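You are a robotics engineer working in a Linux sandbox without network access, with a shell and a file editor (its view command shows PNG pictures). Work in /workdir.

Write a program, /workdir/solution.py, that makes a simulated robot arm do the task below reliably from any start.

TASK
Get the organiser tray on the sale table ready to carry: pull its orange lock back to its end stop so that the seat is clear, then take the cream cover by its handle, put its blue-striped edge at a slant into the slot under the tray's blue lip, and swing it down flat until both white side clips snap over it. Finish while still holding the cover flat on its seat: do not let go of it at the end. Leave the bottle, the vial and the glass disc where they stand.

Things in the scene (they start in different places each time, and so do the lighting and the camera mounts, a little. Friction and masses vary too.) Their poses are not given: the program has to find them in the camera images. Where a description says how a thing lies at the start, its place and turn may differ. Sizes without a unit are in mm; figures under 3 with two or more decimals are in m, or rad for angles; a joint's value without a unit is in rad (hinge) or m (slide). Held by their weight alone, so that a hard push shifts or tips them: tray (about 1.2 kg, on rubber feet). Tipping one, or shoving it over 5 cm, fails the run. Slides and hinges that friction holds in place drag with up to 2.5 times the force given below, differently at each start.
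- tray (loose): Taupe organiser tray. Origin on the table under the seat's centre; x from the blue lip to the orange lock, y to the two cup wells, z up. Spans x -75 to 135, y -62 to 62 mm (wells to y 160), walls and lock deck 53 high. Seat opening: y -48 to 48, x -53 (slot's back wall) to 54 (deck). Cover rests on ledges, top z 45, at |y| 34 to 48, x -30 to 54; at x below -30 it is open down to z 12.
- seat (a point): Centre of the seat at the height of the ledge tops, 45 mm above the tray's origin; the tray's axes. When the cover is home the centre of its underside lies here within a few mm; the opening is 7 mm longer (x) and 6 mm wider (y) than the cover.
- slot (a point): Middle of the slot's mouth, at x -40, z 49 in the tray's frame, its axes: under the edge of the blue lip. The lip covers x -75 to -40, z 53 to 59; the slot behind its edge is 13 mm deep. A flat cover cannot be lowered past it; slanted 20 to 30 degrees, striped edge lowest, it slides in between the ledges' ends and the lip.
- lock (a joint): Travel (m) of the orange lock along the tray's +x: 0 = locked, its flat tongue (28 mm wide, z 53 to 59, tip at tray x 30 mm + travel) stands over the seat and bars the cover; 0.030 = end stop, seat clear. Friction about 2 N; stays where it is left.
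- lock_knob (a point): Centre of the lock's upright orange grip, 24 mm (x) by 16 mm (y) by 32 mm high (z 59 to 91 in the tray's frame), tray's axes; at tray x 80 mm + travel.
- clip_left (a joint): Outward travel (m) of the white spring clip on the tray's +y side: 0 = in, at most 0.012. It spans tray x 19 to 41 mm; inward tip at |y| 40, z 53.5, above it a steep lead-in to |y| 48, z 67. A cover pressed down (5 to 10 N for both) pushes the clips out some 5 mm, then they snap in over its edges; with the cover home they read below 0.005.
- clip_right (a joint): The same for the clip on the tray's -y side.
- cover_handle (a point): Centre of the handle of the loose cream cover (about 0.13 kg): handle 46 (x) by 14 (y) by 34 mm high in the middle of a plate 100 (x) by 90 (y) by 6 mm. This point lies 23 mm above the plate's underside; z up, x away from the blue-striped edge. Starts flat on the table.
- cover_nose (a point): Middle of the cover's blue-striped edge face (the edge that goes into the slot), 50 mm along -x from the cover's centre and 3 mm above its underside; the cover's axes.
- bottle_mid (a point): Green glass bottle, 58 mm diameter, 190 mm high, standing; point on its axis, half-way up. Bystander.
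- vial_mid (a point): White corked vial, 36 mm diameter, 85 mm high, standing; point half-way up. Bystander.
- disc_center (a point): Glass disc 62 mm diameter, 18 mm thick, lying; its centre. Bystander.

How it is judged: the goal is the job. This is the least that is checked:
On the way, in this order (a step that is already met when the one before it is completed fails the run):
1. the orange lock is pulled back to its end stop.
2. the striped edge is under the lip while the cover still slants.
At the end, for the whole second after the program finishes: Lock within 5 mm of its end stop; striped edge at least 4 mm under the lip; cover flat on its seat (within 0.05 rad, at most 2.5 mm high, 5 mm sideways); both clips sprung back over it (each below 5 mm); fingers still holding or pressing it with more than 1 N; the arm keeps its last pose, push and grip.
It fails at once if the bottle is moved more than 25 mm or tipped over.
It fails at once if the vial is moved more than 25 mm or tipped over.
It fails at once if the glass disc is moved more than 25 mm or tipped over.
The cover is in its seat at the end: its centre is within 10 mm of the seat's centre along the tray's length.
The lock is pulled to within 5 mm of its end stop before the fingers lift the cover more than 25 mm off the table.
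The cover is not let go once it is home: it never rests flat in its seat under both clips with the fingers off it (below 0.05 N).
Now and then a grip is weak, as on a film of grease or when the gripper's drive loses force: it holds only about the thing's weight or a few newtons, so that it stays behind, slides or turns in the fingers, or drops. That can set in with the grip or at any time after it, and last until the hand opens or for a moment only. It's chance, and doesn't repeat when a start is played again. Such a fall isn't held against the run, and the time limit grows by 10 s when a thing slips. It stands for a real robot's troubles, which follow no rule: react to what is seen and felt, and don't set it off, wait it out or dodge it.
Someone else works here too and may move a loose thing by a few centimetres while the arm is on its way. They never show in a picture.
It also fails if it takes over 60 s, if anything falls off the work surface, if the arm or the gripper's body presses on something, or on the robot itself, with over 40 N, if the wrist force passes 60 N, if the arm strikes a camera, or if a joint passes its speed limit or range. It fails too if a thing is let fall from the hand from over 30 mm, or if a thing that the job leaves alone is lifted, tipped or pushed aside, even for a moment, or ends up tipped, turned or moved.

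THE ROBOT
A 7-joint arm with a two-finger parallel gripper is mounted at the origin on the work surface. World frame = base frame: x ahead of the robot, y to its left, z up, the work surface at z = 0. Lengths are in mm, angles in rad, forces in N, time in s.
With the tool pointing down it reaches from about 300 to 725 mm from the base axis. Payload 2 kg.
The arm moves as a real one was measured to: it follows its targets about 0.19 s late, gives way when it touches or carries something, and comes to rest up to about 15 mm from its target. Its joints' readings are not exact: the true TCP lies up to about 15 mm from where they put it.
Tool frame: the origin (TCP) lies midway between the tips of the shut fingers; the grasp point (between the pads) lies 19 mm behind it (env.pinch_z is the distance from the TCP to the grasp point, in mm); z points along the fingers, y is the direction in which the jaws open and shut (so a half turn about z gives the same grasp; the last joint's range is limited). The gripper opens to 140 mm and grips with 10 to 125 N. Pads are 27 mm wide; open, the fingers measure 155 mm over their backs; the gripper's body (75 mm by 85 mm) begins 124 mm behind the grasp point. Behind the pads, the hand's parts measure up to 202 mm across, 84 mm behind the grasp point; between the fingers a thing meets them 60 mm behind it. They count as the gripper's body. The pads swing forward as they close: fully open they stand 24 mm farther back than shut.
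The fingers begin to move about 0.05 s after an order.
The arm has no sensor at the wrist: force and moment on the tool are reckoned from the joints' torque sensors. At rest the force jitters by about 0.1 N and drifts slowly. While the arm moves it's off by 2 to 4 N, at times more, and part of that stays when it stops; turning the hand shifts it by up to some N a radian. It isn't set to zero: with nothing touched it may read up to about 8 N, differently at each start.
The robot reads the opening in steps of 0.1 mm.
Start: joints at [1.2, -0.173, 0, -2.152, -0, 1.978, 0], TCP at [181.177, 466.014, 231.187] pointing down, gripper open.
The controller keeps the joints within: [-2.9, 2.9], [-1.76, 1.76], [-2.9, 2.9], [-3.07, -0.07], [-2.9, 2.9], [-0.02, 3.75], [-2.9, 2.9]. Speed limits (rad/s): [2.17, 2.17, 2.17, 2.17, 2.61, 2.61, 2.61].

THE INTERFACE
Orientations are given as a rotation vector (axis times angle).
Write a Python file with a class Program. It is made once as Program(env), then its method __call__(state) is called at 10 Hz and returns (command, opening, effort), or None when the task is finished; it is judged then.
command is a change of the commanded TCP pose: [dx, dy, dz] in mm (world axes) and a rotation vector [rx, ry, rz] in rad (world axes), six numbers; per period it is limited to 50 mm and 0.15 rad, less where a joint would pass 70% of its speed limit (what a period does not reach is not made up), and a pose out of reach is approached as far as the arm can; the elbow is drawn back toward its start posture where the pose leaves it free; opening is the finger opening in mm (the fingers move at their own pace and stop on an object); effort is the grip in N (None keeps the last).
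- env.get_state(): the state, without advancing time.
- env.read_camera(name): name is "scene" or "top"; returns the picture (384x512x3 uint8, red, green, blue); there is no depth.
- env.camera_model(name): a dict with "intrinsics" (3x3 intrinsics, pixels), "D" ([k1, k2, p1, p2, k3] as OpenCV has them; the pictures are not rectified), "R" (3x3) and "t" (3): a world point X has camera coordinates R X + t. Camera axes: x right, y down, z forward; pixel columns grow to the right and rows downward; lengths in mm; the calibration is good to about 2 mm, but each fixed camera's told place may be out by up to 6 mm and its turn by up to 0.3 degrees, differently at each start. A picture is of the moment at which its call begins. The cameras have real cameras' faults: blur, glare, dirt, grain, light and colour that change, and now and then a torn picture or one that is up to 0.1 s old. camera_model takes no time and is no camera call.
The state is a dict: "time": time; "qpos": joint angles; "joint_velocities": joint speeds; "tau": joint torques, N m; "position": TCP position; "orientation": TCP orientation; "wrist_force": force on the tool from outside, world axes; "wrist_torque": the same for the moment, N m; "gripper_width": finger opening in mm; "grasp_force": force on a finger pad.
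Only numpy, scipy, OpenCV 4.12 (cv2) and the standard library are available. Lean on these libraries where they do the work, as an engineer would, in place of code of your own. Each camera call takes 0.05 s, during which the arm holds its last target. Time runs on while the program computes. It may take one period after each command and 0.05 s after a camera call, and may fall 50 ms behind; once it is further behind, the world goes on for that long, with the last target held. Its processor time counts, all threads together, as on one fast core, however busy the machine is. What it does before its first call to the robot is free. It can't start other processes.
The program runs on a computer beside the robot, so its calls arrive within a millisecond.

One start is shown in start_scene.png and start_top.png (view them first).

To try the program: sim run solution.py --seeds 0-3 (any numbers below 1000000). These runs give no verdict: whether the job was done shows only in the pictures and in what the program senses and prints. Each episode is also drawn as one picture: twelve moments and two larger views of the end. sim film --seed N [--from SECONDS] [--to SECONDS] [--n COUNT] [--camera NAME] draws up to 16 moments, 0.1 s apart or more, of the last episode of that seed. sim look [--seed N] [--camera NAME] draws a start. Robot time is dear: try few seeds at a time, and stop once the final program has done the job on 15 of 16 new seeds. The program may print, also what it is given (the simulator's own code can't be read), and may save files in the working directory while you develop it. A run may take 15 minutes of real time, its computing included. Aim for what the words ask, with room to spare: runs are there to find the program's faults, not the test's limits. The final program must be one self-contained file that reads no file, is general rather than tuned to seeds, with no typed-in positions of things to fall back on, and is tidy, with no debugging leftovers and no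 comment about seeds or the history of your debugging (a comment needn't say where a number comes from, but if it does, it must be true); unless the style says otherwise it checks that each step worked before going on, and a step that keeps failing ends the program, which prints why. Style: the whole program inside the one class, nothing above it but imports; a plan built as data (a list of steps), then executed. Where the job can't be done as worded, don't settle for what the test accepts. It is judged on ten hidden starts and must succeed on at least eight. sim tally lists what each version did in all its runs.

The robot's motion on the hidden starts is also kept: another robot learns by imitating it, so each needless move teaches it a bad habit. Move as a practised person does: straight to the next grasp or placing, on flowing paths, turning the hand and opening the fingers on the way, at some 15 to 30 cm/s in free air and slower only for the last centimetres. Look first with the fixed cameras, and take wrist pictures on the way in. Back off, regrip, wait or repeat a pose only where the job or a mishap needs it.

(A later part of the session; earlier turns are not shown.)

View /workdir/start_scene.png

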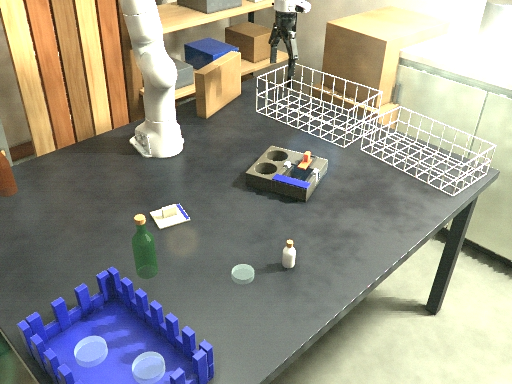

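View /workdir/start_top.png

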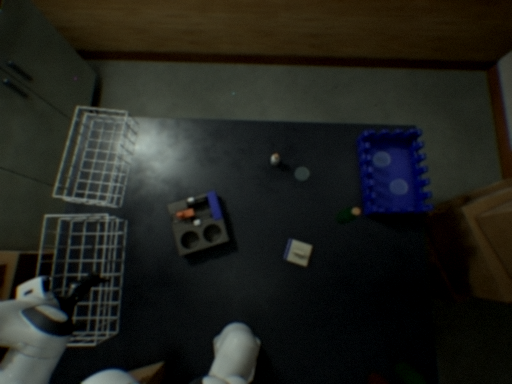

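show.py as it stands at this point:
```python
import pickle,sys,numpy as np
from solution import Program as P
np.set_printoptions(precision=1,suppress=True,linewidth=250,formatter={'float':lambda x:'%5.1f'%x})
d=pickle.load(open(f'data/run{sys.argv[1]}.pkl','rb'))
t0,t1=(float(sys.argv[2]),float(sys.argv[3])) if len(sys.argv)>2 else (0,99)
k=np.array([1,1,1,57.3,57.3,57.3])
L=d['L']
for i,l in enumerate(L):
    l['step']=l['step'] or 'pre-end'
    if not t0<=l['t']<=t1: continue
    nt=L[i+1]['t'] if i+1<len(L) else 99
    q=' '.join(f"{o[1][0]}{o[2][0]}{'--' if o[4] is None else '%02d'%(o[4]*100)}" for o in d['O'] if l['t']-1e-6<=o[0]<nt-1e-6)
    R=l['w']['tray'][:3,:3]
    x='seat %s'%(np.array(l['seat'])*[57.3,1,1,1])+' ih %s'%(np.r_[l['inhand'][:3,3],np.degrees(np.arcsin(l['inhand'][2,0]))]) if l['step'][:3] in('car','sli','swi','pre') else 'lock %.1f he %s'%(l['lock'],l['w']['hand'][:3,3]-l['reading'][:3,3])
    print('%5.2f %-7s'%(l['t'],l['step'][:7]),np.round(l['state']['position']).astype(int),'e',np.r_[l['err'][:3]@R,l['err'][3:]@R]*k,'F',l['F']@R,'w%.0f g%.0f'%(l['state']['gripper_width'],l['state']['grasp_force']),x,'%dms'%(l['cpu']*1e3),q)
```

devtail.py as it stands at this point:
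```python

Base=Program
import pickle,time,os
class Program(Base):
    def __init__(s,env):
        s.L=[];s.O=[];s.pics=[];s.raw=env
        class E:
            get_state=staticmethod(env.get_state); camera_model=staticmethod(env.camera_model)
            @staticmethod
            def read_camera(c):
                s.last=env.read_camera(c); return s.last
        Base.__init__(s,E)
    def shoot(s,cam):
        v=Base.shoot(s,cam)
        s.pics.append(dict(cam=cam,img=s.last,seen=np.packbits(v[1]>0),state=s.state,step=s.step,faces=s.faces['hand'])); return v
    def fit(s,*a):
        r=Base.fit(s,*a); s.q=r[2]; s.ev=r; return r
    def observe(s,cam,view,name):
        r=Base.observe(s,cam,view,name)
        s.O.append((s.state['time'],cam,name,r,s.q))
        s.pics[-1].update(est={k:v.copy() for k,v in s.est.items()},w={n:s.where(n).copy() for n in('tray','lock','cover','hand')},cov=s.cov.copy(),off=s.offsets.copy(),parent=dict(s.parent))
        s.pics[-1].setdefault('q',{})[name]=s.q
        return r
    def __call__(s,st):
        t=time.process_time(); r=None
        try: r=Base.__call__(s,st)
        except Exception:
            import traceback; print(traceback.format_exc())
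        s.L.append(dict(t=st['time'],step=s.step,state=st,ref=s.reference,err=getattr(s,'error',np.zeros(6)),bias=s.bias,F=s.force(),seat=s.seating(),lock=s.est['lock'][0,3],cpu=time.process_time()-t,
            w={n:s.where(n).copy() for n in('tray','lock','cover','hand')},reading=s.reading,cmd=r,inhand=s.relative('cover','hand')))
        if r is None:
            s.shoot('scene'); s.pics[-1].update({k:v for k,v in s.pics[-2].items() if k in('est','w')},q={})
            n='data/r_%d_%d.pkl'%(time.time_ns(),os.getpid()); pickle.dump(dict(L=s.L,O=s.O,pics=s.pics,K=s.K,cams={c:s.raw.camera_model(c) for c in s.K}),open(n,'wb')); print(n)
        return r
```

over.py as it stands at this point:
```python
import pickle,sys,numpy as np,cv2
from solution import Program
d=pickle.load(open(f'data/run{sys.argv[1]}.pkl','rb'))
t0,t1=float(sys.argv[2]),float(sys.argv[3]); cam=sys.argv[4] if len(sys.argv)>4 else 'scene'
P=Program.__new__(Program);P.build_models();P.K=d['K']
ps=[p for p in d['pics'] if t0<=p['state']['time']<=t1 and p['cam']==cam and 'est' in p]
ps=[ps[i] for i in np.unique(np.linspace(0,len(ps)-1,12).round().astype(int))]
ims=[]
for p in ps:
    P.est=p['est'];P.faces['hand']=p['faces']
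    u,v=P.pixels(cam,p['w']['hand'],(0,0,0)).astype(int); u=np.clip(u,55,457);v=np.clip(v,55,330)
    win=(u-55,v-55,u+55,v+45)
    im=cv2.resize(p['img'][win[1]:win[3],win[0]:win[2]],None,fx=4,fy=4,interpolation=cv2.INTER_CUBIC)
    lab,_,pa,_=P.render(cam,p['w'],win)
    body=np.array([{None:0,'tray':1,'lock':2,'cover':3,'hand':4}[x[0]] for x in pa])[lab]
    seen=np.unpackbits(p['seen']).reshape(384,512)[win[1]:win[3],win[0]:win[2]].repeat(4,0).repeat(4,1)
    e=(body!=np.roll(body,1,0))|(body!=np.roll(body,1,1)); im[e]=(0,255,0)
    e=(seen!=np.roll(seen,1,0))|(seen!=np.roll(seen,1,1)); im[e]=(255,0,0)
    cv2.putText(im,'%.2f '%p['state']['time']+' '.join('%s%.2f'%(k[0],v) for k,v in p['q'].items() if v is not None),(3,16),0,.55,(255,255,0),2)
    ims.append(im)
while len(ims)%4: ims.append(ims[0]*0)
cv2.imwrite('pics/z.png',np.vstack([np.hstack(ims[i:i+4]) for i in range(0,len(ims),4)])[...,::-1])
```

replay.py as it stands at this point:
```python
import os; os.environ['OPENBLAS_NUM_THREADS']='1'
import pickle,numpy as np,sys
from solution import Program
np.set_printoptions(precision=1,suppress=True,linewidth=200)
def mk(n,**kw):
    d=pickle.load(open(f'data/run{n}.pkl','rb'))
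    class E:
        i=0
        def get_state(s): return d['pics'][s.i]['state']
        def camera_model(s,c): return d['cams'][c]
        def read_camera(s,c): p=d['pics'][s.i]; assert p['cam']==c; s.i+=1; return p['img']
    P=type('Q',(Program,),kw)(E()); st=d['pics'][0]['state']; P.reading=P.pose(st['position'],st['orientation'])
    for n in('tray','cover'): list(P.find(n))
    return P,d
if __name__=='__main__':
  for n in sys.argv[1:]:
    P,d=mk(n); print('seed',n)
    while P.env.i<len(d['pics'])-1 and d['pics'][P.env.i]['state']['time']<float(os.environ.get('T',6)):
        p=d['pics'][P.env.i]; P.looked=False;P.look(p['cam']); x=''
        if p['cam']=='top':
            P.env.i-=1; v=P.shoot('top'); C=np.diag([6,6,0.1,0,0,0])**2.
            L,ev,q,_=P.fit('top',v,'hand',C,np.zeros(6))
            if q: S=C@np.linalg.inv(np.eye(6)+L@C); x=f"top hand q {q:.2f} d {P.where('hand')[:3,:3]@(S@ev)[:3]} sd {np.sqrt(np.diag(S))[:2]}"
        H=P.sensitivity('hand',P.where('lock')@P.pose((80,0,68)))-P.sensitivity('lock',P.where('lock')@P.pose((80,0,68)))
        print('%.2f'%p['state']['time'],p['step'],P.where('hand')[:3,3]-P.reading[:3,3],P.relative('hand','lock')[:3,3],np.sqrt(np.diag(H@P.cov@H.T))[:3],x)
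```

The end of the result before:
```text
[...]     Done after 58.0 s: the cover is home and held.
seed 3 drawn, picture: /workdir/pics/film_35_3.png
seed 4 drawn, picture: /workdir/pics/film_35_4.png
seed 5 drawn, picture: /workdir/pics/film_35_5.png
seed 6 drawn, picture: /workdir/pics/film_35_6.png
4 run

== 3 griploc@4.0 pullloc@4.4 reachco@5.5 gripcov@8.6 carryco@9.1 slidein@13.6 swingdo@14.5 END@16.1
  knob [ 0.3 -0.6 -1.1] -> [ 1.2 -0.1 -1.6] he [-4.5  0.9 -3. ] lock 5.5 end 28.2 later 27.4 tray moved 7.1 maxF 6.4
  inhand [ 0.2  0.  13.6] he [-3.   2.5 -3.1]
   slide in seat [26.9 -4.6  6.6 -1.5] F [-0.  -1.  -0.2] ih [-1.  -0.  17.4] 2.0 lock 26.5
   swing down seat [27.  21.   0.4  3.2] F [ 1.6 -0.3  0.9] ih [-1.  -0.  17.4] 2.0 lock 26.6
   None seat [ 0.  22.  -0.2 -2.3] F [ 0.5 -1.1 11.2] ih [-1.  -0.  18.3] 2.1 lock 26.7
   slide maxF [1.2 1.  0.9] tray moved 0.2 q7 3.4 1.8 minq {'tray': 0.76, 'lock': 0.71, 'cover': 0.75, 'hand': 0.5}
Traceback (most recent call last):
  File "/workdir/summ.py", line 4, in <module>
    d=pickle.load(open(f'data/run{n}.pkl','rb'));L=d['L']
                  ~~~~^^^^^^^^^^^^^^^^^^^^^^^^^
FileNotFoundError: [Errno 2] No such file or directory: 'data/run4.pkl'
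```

```bash
cd /workdir; rm data/r_*; sed -i "s/img=s.last,seen=np.packbits(v\[1\]>0)/img=s.last,seen=np.packbits(v[1]>0)/; s/^            n='data/            for p in s.pics: p['img']=cv2.imencode('.jpg',p['img'],[cv2.IMWRITE_JPEG_QUALITY,97,cv2.IMWRITE_JPEG_SAMPLING_FACTOR,cv2.IMWRITE_JPEG_SAMPLING_FACTOR_444])[1]; p.pop('cov',0)\n&/" devtail.py
sed -i "s/^t0,t1=float/for p in d['pics']:\n    if p['img'].ndim<3: p['img']=cv2.imdecode(p['img'],1)\n&/" over.py; sed -i "s/return p\['img'\]/return p['img'] if p['img'].ndim==3 else __import__('cv2').imdecode(p['img'],1)/" replay.py
python3 show.py 5 3.5 13 | cut -c1-200; python3 show.py 3 3.9 6.6| cut -c1-200; python3 over.py 5 4.2 13
```

View /workdir/pics/z.png

View /workdir/pics/film_35_6.png

```text
 3.64 reach l [617 107  92] e [ -2.8   2.3   1.4  -0.2  -0.4  -0.3] F [  0.0  -0.0  -0.8] w54 g0 lock 1.6 he [ -3.1  -2.1  -1.8] 33ms tt89 tl86 tc90
 3.79 reach l [620 106  86] e [ -3.2   3.4  -1.2  -0.1  -0.3  -0.3] F [ -0.6  -0.3  -0.5] w54 g0 lock 1.7 he [ -3.2  -2.1  -1.9] 50ms st65 sl79 sc88 sh83
 3.94 reach l [621 104  80] e [ -2.2   4.7  -2.3  -0.0  -0.2  -0.1] F [ -0.5   0.1   0.1] w54 g0 lock 1.6 he [ -3.2  -2.2  -2.0] 73ms st71 sl83 sc90 sh87
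 4.09 reach l [620 103  75] e [ -1.2   4.3  -1.6  -0.0  -0.0  -0.0] F [ -0.4  -0.4   0.5] w54 g0 lock 1.6 he [ -3.2  -2.2  -2.0] 36ms tt88 tl93 tc91
 4.24 grip lo [619 104  71] e [ -1.6   2.4   0.2  -0.1   0.2   0.0] F [ -0.6  -0.5   0.2] w54 g0 lock 1.7 he [ -3.4  -2.1  -2.0] 52ms st65 sl77 sc89 sh79
 4.39 grip lo [618 105  68] e [ -2.7   1.2   2.1  -0.2   0.4   0.0] F [ -0.7  -0.4   0.5] w44 g0 lock 1.7 he [ -3.4  -2.1  -2.0] 2ms 
 4.49 grip lo [618 106  68] e [ -3.4   0.9   2.9  -0.2   0.5  -0.0] F [ -0.3  -0.5   0.9] w19 g0 lock 1.7 he [ -3.4  -2.1  -2.0] 2ms 
 4.59 grip lo [618 106  68] e [ -4.0   1.5   3.8  -0.2   0.6   0.0] F [ -1.2   0.9   2.9] w15 g41 lock 1.7 he [ -3.4  -2.1  -2.0] 2ms 
 4.69 pull lo [618 106  68] e [ -3.1   1.3   2.8  -0.3   0.8   0.1] F [ -0.5   1.0   2.6] w15 g41 lock 1.7 he [ -4.0  -1.3  -2.6] 53ms st60 sl69 sc88 sh58
 4.84 pull lo [618 106  68] e [ -3.0   1.2   2.6  -0.3   0.7   0.1] F [ -0.6   0.5   1.5] w15 g41 lock 2.3 he [ -3.9  -1.4  -2.6] 33ms tt77 tl89 tc91
 4.99 pull lo [618 106  68] e [ -0.9   1.0   2.5  -0.2   0.3   0.1] F [ -2.6   0.2   1.6] w15 g40 lock 2.4 he [ -3.9  -1.2  -2.4] 54ms st60 sl71 sc89 sh62
 5.14 pull lo [618 107  68] e [  4.3   0.6   2.2   0.0  -0.1   0.0] F [ -3.8  -0.5   1.9] w15 g40 lock 3.1 he [ -3.9  -1.1  -2.3] 48ms st61 sl68 sc89 sh59
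 5.29 pull lo [618 111  68] e [  7.5  -0.7   1.1   0.2  -0.3  -0.3] F [ -4.3  -1.3   0.2] w15 g39 lock 9.8 he [ -4.3  -0.5  -2.3] 45ms tt76 tl90 tc90
 5.44 pull lo [617 121  68] e [  6.7  -3.5  -0.3   0.2  -0.2  -0.9] F [ -3.7  -1.9  -3.2] w15 g39 lock 17.1 he [ -4.3  -0.5  -2.3] 81ms st60 sl66 sc89 sh57
 5.59 pull lo [617 131  68] e [  2.6  -5.4  -0.7   0.2  -0.0  -1.1] F [ -4.1  -1.6  -2.6] w15 g39 lock 21.9 he [ -4.4  -0.5  -2.3] 165ms st49 st49 sl59 sc89 sh54
 5.83 reach l [619 137  68] e [  0.0   0.0   0.0   0.0   0.0   0.0] F [ -4.7   0.6  -0.2] w15 g39 lock 25.1 he [ -4.4  -0.4  -2.3] 62ms tt67 tl82 tc90
 5.98 reach l [621 138  68] e [ -0.9   1.3   0.0   0.0   0.1   0.4] F [  0.0   0.0   0.0] w24 g0 lock 25.1 he [ -4.4  -0.4  -2.3] 3ms 
 6.08 reach l [621 140  68] e [ -2.6   1.5   0.1   0.0   0.3   0.3] F [  0.0   0.0   0.0] w49 g0 lock 18.5 he [ -4.2  -0.6  -2.2] 70ms st54 sl65 sc89 sh59
 6.23 reach l [621 140  68] e [ -3.0   1.1   3.8  -0.1   0.5   0.3] F [  0.0   0.0   0.0] w54 g0 lock 13.8 he [ -4.1  -0.5  -2.1] 70ms st56 sl80 sc88 sh66
 6.38 reach l [624 139  75] e [ -2.5   4.4   9.9   0.5   0.6   0.1] F [  0.8   0.1  -0.6] w54 g0 lock 12.4 he [ -4.1  -0.4  -2.1] 39ms tt88 tl86 tc91
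 6.53 reach l [626 139  93] e [ -2.4   6.7   9.4   1.1   0.7  -0.3] F [  1.8  -0.3   0.5] w54 g0 lock 10.6 he [ -4.0  -0.5  -2.2] 77ms st62 sl76 sc89 sh72
 6.68 reach l [625 140 110] e [ -2.1   4.6  -1.1   1.2   0.8  -0.7] F [  0.0   0.0   0.0] w54 g0 lock 9.6 he [ -3.9  -0.6  -2.2] 76ms st63 sl78 sc89 sh66
 6.83 reach l [622 141 110] e [ -2.6   1.2 -10.2   0.8   0.8  -0.9] F [  0.0   0.0   0.0] w54 g0 lock 9.0 he [ -3.9  -0.6  -2.2] 33ms tt85 tl82 tc90
 6.98 reach l [617 139 101] e [ -1.0  -3.0 -11.5   0.0   0.4  -0.7] F [  0.9   0.8  -0.4] w54 g0 lock 8.4 he [ -4.0  -0.7  -2.1] 53ms st68 sl78 sc90 sh79
 7.13 reach l [613 136  87] e [  2.1  -7.3  -5.8  -1.0  -0.2  -0.4] F [  0.3   0.9  -0.7] w54 g0 lock 7.7 he [ -4.1  -0.7  -2.0] 58ms st67 sl68 sc90 sh83
 7.28 reach l [612 134  76] e [  3.5  -7.3   0.2  -1.4  -0.5  -0.2] F [ -0.3   1.6  -1.1] w54 g0 lock 7.3 he [ -4.1  -0.8  -2.0] 30ms tt87 tl80 tc90
 7.43 grip lo [616 134  69] e [  2.5  -2.8   2.5  -1.0  -0.4  -0.1] F [  0.0   1.6  -1.1] w54 g0 lock 7.0 he [ -4.1  -0.8  -2.0] 52ms st63 sl70 sc89 sh73
 7.58 grip lo [620 135  68] e [  0.9   0.6   2.1  -0.5  -0.2  -0.0] F [  0.3   1.6  -1.0] w44 g0 lock 7.0 he [ -4.1  -0.8  -2.0] 2ms 
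 7.68 grip lo [621 136  68] e [ -0.1   2.3   1.6  -0.2  -0.1  -0.0] F [  0.1   1.9  -1.1] w19 g0 lock 7.0 he [ -4.1  -0.8  -2.0] 2ms 
 7.78 grip lo [621 136  68] e [ -0.9   2.9   2.6  -0.2  -0.1   0.3] F [ -0.9   4.0   1.4] w15 g40 lock 7.0 he [ -4.1  -0.8  -2.1] 2ms 
 7.88 pull lo [621 136  68] e [ -0.1   1.5   1.8  -0.2  -0.1   0.4] F [ -0.4   3.4  -0.3] w15 g39 lock 6.9 he [ -4.3  -0.4  -2.3] 69ms st59 sl68 sc89 sh56
 8.03 pull lo [621 136  68] e [ -0.1   1.4   1.7  -0.2  -0.1   0.3] F [ -0.5   3.2  -0.7] w15 g39 lock 7.2 he [ -4.3  -0.4  -2.2] 30ms tt75 tl87 tc91
 8.18 pull lo [621 136  68] e [  1.5   1.3   1.7  -0.1  -0.2   0.3] F [ -2.2   2.7  -0.2] w15 g39 lock 6.7 he [ -4.3  -0.4  -2.2] 68ms st57 sl66 sc89 sh56
 8.33 pull lo [621 136  68] e [  5.7   1.1   1.2   0.0  -0.4   0.2] F [ -3.5   1.9  -0.5] w15 g39 lock 6.5 he [ -4.2  -0.4  -2.1] 60ms st58 sl67 sc89 sh61
 8.48 pull lo [620 140  68] e [  8.2  -0.1   0.5   0.2  -0.4   0.0] F [ -3.5   0.3  -1.3] w15 g39 lock 10.6 he [ -4.3  -0.3  -2.1] 37ms tt74 tl84 tc90
 8.63 pull lo [619 147  68] e [  7.5  -2.5  -0.1   0.2  -0.2  -0.5] F [ -3.1   0.0  -2.0] w15 g39 lock 17.4 he [ -4.3  -0.4  -2.2] 67ms st61 sl70 sc90 sh53
 8.78 pull lo [618 155  68] e [  4.5  -4.6  -0.6   0.2   0.0  -0.7] F [ -2.9   1.0  -2.1] w15 g39 lock 19.3 he [ -4.4  -0.4  -2.2] 71ms st54 sl61 sc91 sh53
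 8.93 pull lo [619 160  68] e [  1.4  -4.2  -0.4   0.3   0.1  -0.6] F [ -3.5   2.4  -0.8] w15 g39 lock 20.9 he [ -4.5  -0.2  -2.2] 40ms tt73 tl83 tc90
 9.08 reach l [620 162  68] e [  0.0   0.0   0.0   0.0   0.0   0.0] F [ -3.2   3.4   0.2] w15 g39 lock 18.7 he [ -4.5  -0.2  -2.3] 80ms st53 sl65 sc90 sh56
 9.23 reach l [622 163  68] e [ -1.0   1.1   0.1  -0.0   0.0   0.2] F [  0.0   0.0   0.0] w24 g0 lock 18.7 he [ -4.5  -0.2  -2.3] 3ms 
 9.33 reach l [622 164  68] e [ -2.0   1.2   0.1  -0.0   0.0   0.2] F [  0.0   0.0   0.0] w49 g0 lock 14.3 he [ -4.5  -0.1  -2.2] 53ms st57 sl69 sc89 sh69
 9.48 reach l [622 163  69] e [ -1.5   1.4   3.3   0.0  -0.0   0.2] F [  0.0   0.0   0.0] w54 g0 lock 12.4 he [ -4.5  -0.0  -2.2] 46ms tt89 tl85 tc91
 9.63 reach l [625 163  76] e [ -2.0   4.4   9.1   0.7   0.2   0.2] F [  0.9  -0.8  -0.2] w54 g0 lock 11.1 he [ -4.5  -0.1  -2.2] 50ms st64 sl77 sc89 sh79
 9.78 reach l [626 163  94] e [ -2.0   5.6   8.6   1.1   0.3   0.2] F [  0.7  -1.3   0.2] w54 g0 lock 10.1 he [ -4.5  -0.1  -2.3] 66ms st63 sl74 sc88 sh79
 9.93 reach l [624 162 107] e [ -1.2   3.4  -1.5   1.2   0.4   0.6] F [  0.6  -0.6   0.4] w54 g0 lock 9.8 he [ -4.5  -0.0  -2.3] 35ms tt87 tl75 tc90
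10.08 reach l [621 161 107] e [ -0.4   0.7  -9.6   0.9   0.3   0.8] F [  0.6  -1.1  -0.1] w54 g0 lock 9.5 he [ -4.5  -0.1  -2.3] 49ms st63 sl74 sc87 sh69
10.23 reach l [618 160  99] e [  1.0  -2.8 -10.9   0.2   0.0   0.6] F [  0.8  -1.5   0.0] w54 g0 lock 9.3 he [ -4.5  -0.1  -2.3] 54ms st60 sl71 sc86 sh74
10.38 reach l [614 158  87] e [  3.0  -7.1  -5.7  -0.9  -0.4   0.3] F [  0.4  -1.4  -0.1] w54 g0 lock 9.1 he [ -4.6  -0.0  -2.2] 32ms tt87 tl82 tc90
10.53 reach l [612 157  76] e [  3.7  -8.1   0.1  -1.3  -0.6   0.1] F [  1.7  -0.6  -0.5] w54 g0 lock 8.9 he [ -4.6  -0.1  -2.2] 53ms st63 sl68 sc89 sh72
10.68 grip lo [616 158  69] e [  3.0  -5.0   2.5  -1.0  -0.5   0.0] F [  0.9  -0.4  -0.5] w54 g0 lock 8.6 he [ -4.6  -0.1  -2.2] 50ms st64 sl72 sc89 sh74
10.83 grip lo [619 159  68] e [  1.4  -1.3   2.8  -0.5  -0.3   0.0] F [  0.8  -0.1   0.6] w44 g0 lock 8.6 he [ -4.6  -0.1  -2.2] 2ms 
10.93 grip lo [621 159  68] e [  0.4   0.4   2.3  -0.2  -0.2   0.0] F [  0.5   0.0   0.6] w19 g0 lock 8.6 he [ -4.6  -0.1  -2.2] 2ms 
11.03 grip lo [621 160  69] e [ -0.4   1.1   1.6  -0.2  -0.1  -0.0] F [ -0.3   1.3  -0.2] w15 g40 lock 8.6 he [ -4.6  -0.1  -2.2] 2ms 
11.13 pull lo [621 160  69] e [  0.3   0.7   1.8  -0.2  -0.1   0.0] F [  0.3   1.4   0.2] w15 g40 lock 8.9 he [ -4.7   0.0  -2.2] 29ms tt70 tl87 tc90
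11.28 pull lo [621 160  69] e [  0.2   0.6   1.9  -0.2  -0.1   0.0] F [ -0.1   1.3   0.6] w15 g40 lock 9.0 he [ -4.6  -0.1  -2.3] 68ms st57 sl67 sc89 sh58
11.43 pull lo [621 160  69] e [  1.8   0.5   1.6  -0.2  -0.1  -0.1] F [ -1.6   0.7   0.4] w15 g40 lock 9.1 he [ -4.6  -0.2  -2.4] 63ms st58 sl67 sc89 sh57
11.58 pull lo [621 160  69] e [  5.6   0.2   1.3  -0.1  -0.2  -0.2] F [ -2.5  -0.0   0.0] w15 g40 lock 10.5 he [ -4.6  -0.2  -2.3] 33ms tt74 tl85 tc91
11.73 pull lo [621 163  69] e [  8.4  -0.9   0.6   0.0  -0.2  -0.5] F [ -3.3  -0.6  -1.3] w15 g39 lock 12.8 he [ -4.5  -0.2  -2.4] 81ms st59 sl64 sc89 sh54
11.88 pull lo [620 170  69] e [  8.2  -2.6  -0.1   0.1  -0.1  -1.0] F [ -3.6  -0.1  -2.7] w15 g39 lock 17.3 he [ -4.5  -0.2  -2.4] 49ms st58 sl63 sc90 sh60
12.03 pull lo [620 177  69] e [  5.4  -2.9  -0.2   0.2   0.0  -1.1] F [ -3.2   0.1  -1.5] w15 g40 lock 18.1 he [ -4.5  -0.2  -2.4] 39ms tt70 tl90 tc90
12.18 reach l [622 182  69] e [  0.0   0.0   0.0   0.0   0.0   0.0] F [ -3.4   0.7  -1.0] w15 g40 lock 19.8 he [ -4.4  -0.4  -2.5] 59ms st56 sl66 sc89 sh63
12.33 reach l [623 185  69] e [ -2.9   1.4   0.1   0.1   0.1   0.3] F [  0.0   0.0   0.0] w24 g0 lock 19.8 he [ -4.4  -0.4  -2.5] 3ms 
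12.43 reach l [624 186  69] e [ -3.9   1.6  -0.0   0.1   0.1   0.2] F [  0.0   0.0   0.0] w49 g0 lock 15.9 he [ -4.4  -0.4  -2.5] 61ms st59 sl71 sc87 sh67
12.58 reach l [624 184  69] e [ -2.3   2.3   3.3   0.1   0.1  -0.1] F [  0.0   0.0   0.0] w54 g0 lock 13.8 he [ -4.4  -0.4  -2.5] 35ms tt87 tl83 tc90
12.73 reach l [627 184  76] e [ -1.6   5.4   9.5   0.7   0.3  -0.2] F [  0.1  -0.2  -0.8] w54 g0 lock 12.2 he [ -4.4  -0.4  -2.5] 57ms st64 sl85 sc90 sh82
12.88 reach l [628 184  96] e [ -1.2   6.3   9.3   0.9   0.4  -0.1] F [  0.5  -0.5   0.5] w54 g0 lock 11.4 he [ -4.4  -0.4  -2.6] 53ms st67 sl83 sc90 sh79
 3.95 grip lo [521 140  71] e [  0.3   1.5   0.1  -0.1  -0.1  -0.1] F [  0.7   1.0  -0.1] w54 g0 lock 5.6 he [ -4.1   0.6  -2.5] 36ms tt89 tl95 tc92
 4.10 grip lo [520 140  69] e [  0.4   0.8   1.1  -0.1  -0.0  -0.0] F [  0.8   1.1   0.2] w44 g0 lock 5.6 he [ -4.1   0.6  -2.5] 2ms 
 4.20 grip lo [520 141  69] e [  0.1   0.8   1.4  -0.1   0.0  -0.0] F [  0.7   0.9   0.4] w19 g0 lock 5.6 he [ -4.1   0.7  -2.5] 2ms 
 4.30 grip lo [521 141  69] e [  0.0   2.7   3.4  -0.1   0.1   0.0] F [  0.7   4.0   4.6] w14 g41 lock 5.6 he [ -4.1   0.7  -2.5] 2ms 
 4.40 pull lo [521 141  69] e [  0.0   1.5   1.8  -0.1   0.2   0.1] F [  0.0   4.2   4.1] w14 g41 lock 5.5 he [ -4.5   0.9  -3.0] 72ms st78 sl78 sc91 sh80
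 4.55 pull lo [521 141  69] e [ -0.1   1.5   1.7  -0.1   0.4   0.1] F [ -0.7   4.2   3.7] w14 g41 lock 5.2 he [ -4.5   1.0  -3.1] 66ms st79 sl79 sc91 sh80
 4.70 pull lo [521 141  69] e [  1.3   1.3   1.9  -0.1   0.4   0.2] F [ -3.0   3.6   4.3] w14 g41 lock 5.5 he [ -4.6   1.1  -3.2] 30ms tt93 tl-- tc91
 4.85 pull lo [520 144  69] e [  3.5   0.5   1.6  -0.1   0.4   0.3] F [ -2.9   1.4   3.2] w14 g40 lock 9.3 he [ -4.5   1.0  -3.3] 56ms st77 sl70 sc90 sh73
 5.00 pull lo [519 150  70] e [  3.6  -0.5   0.8   0.1   0.3  -0.0] F [ -3.4   1.0   0.4] w14 g40 lock 17.4 he [ -4.5   0.9  -3.4] 72ms st78 sl72 sc91 sh71
 5.15 pull lo [517 159  70] e [  1.5  -2.7   0.3   0.1   0.1  -0.6] F [ -3.4  -0.4  -1.1] w14 g40 lock 27.2 he [ -4.6   0.8  -3.4] 65ms tt92 tl97 tc91
 5.30 pull lo [515 166  70] e [ -0.6  -4.2  -0.0   0.1   0.1  -0.9] F [ -2.4  -0.2  -1.9] w14 g39 lock 26.6 he [ -4.3   0.6  -3.6] 74ms st76 sl64 sc90 sh73
 5.45 reach c [515 169  70] e [  0.0   0.0   0.0   0.0   0.0   0.0] F [ -2.9   1.2  -0.4] w14 g40 lock 28.2 he [ -4.1   0.5  -3.8] 75ms st77 sl69 sc90 sh79
 5.60 reach c [515 170  69] e [ -0.5   0.2   0.2  -0.0   0.0   0.2] F [  0.0   0.0   0.0] w23 g0 lock 28.2 he [ -4.1   0.5  -3.8] 4ms 
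 5.70 reach c [515 171  69] e [ -1.9   0.0   0.6  -0.0   0.1   0.1] F [  0.0   0.0   0.0] w48 g0 lock 29.2 he [ -4.1   0.6  -3.7] 40ms tt84 tl97 tc92
 5.85 reach c [515 171  69] e [ -2.0  -0.0   4.1  -0.1   0.2   0.1] F [  0.0   0.0   0.0] w54 g0 lock 29.2 he [ -4.1   0.6  -3.7] 3ms 
 5.95 reach c [517 171  73] e [ -2.6   2.3   9.6   0.3   0.4   0.2] F [  0.0   0.0   0.0] w54 g0 lock 28.5 he [ -4.0   0.6  -3.7] 80ms st77 sl80 sc90 sh79
 6.10 reach c [521 170  89] e [ -5.2   7.3  11.9   0.9   0.8   0.3] F [  0.0   0.0   0.0] w54 g0 lock 28.5 he [ -3.9   0.7  -3.8] 3ms 
 6.20 reach c [520 164 102] e [ -7.0   8.3   8.4   1.0   0.9   0.3] F [  0.0   0.0   0.0] w54 g0 lock 28.2 he [ -3.7   0.8  -3.8] 89ms st78 sl74 sc87 sh87
 6.35 reach c [518 144 123] e [ -7.3   9.2  -0.9   0.7   0.7   0.1] F [  0.0   0.0   0.0] w54 g0 lock 28.2 he [ -3.6   0.9  -3.8] 4ms 
 6.45 reach c [515 122 133] e [ -7.0  10.3  -5.7   0.6   0.4  -0.0] F [  0.0   0.0   0.0] w54 g0 lock 28.1 he [ -3.5   1.1  -3.7] 40ms tt90 tl-- tc95
 6.60 reach c [507  76 139] e [ -0.5   9.2  -6.6   0.3   0.1   0.1] F [  0.0   0.0   0.0] w54 g0 lock 28.1 he [ -3.3   1.3  -3.6] 3ms
```

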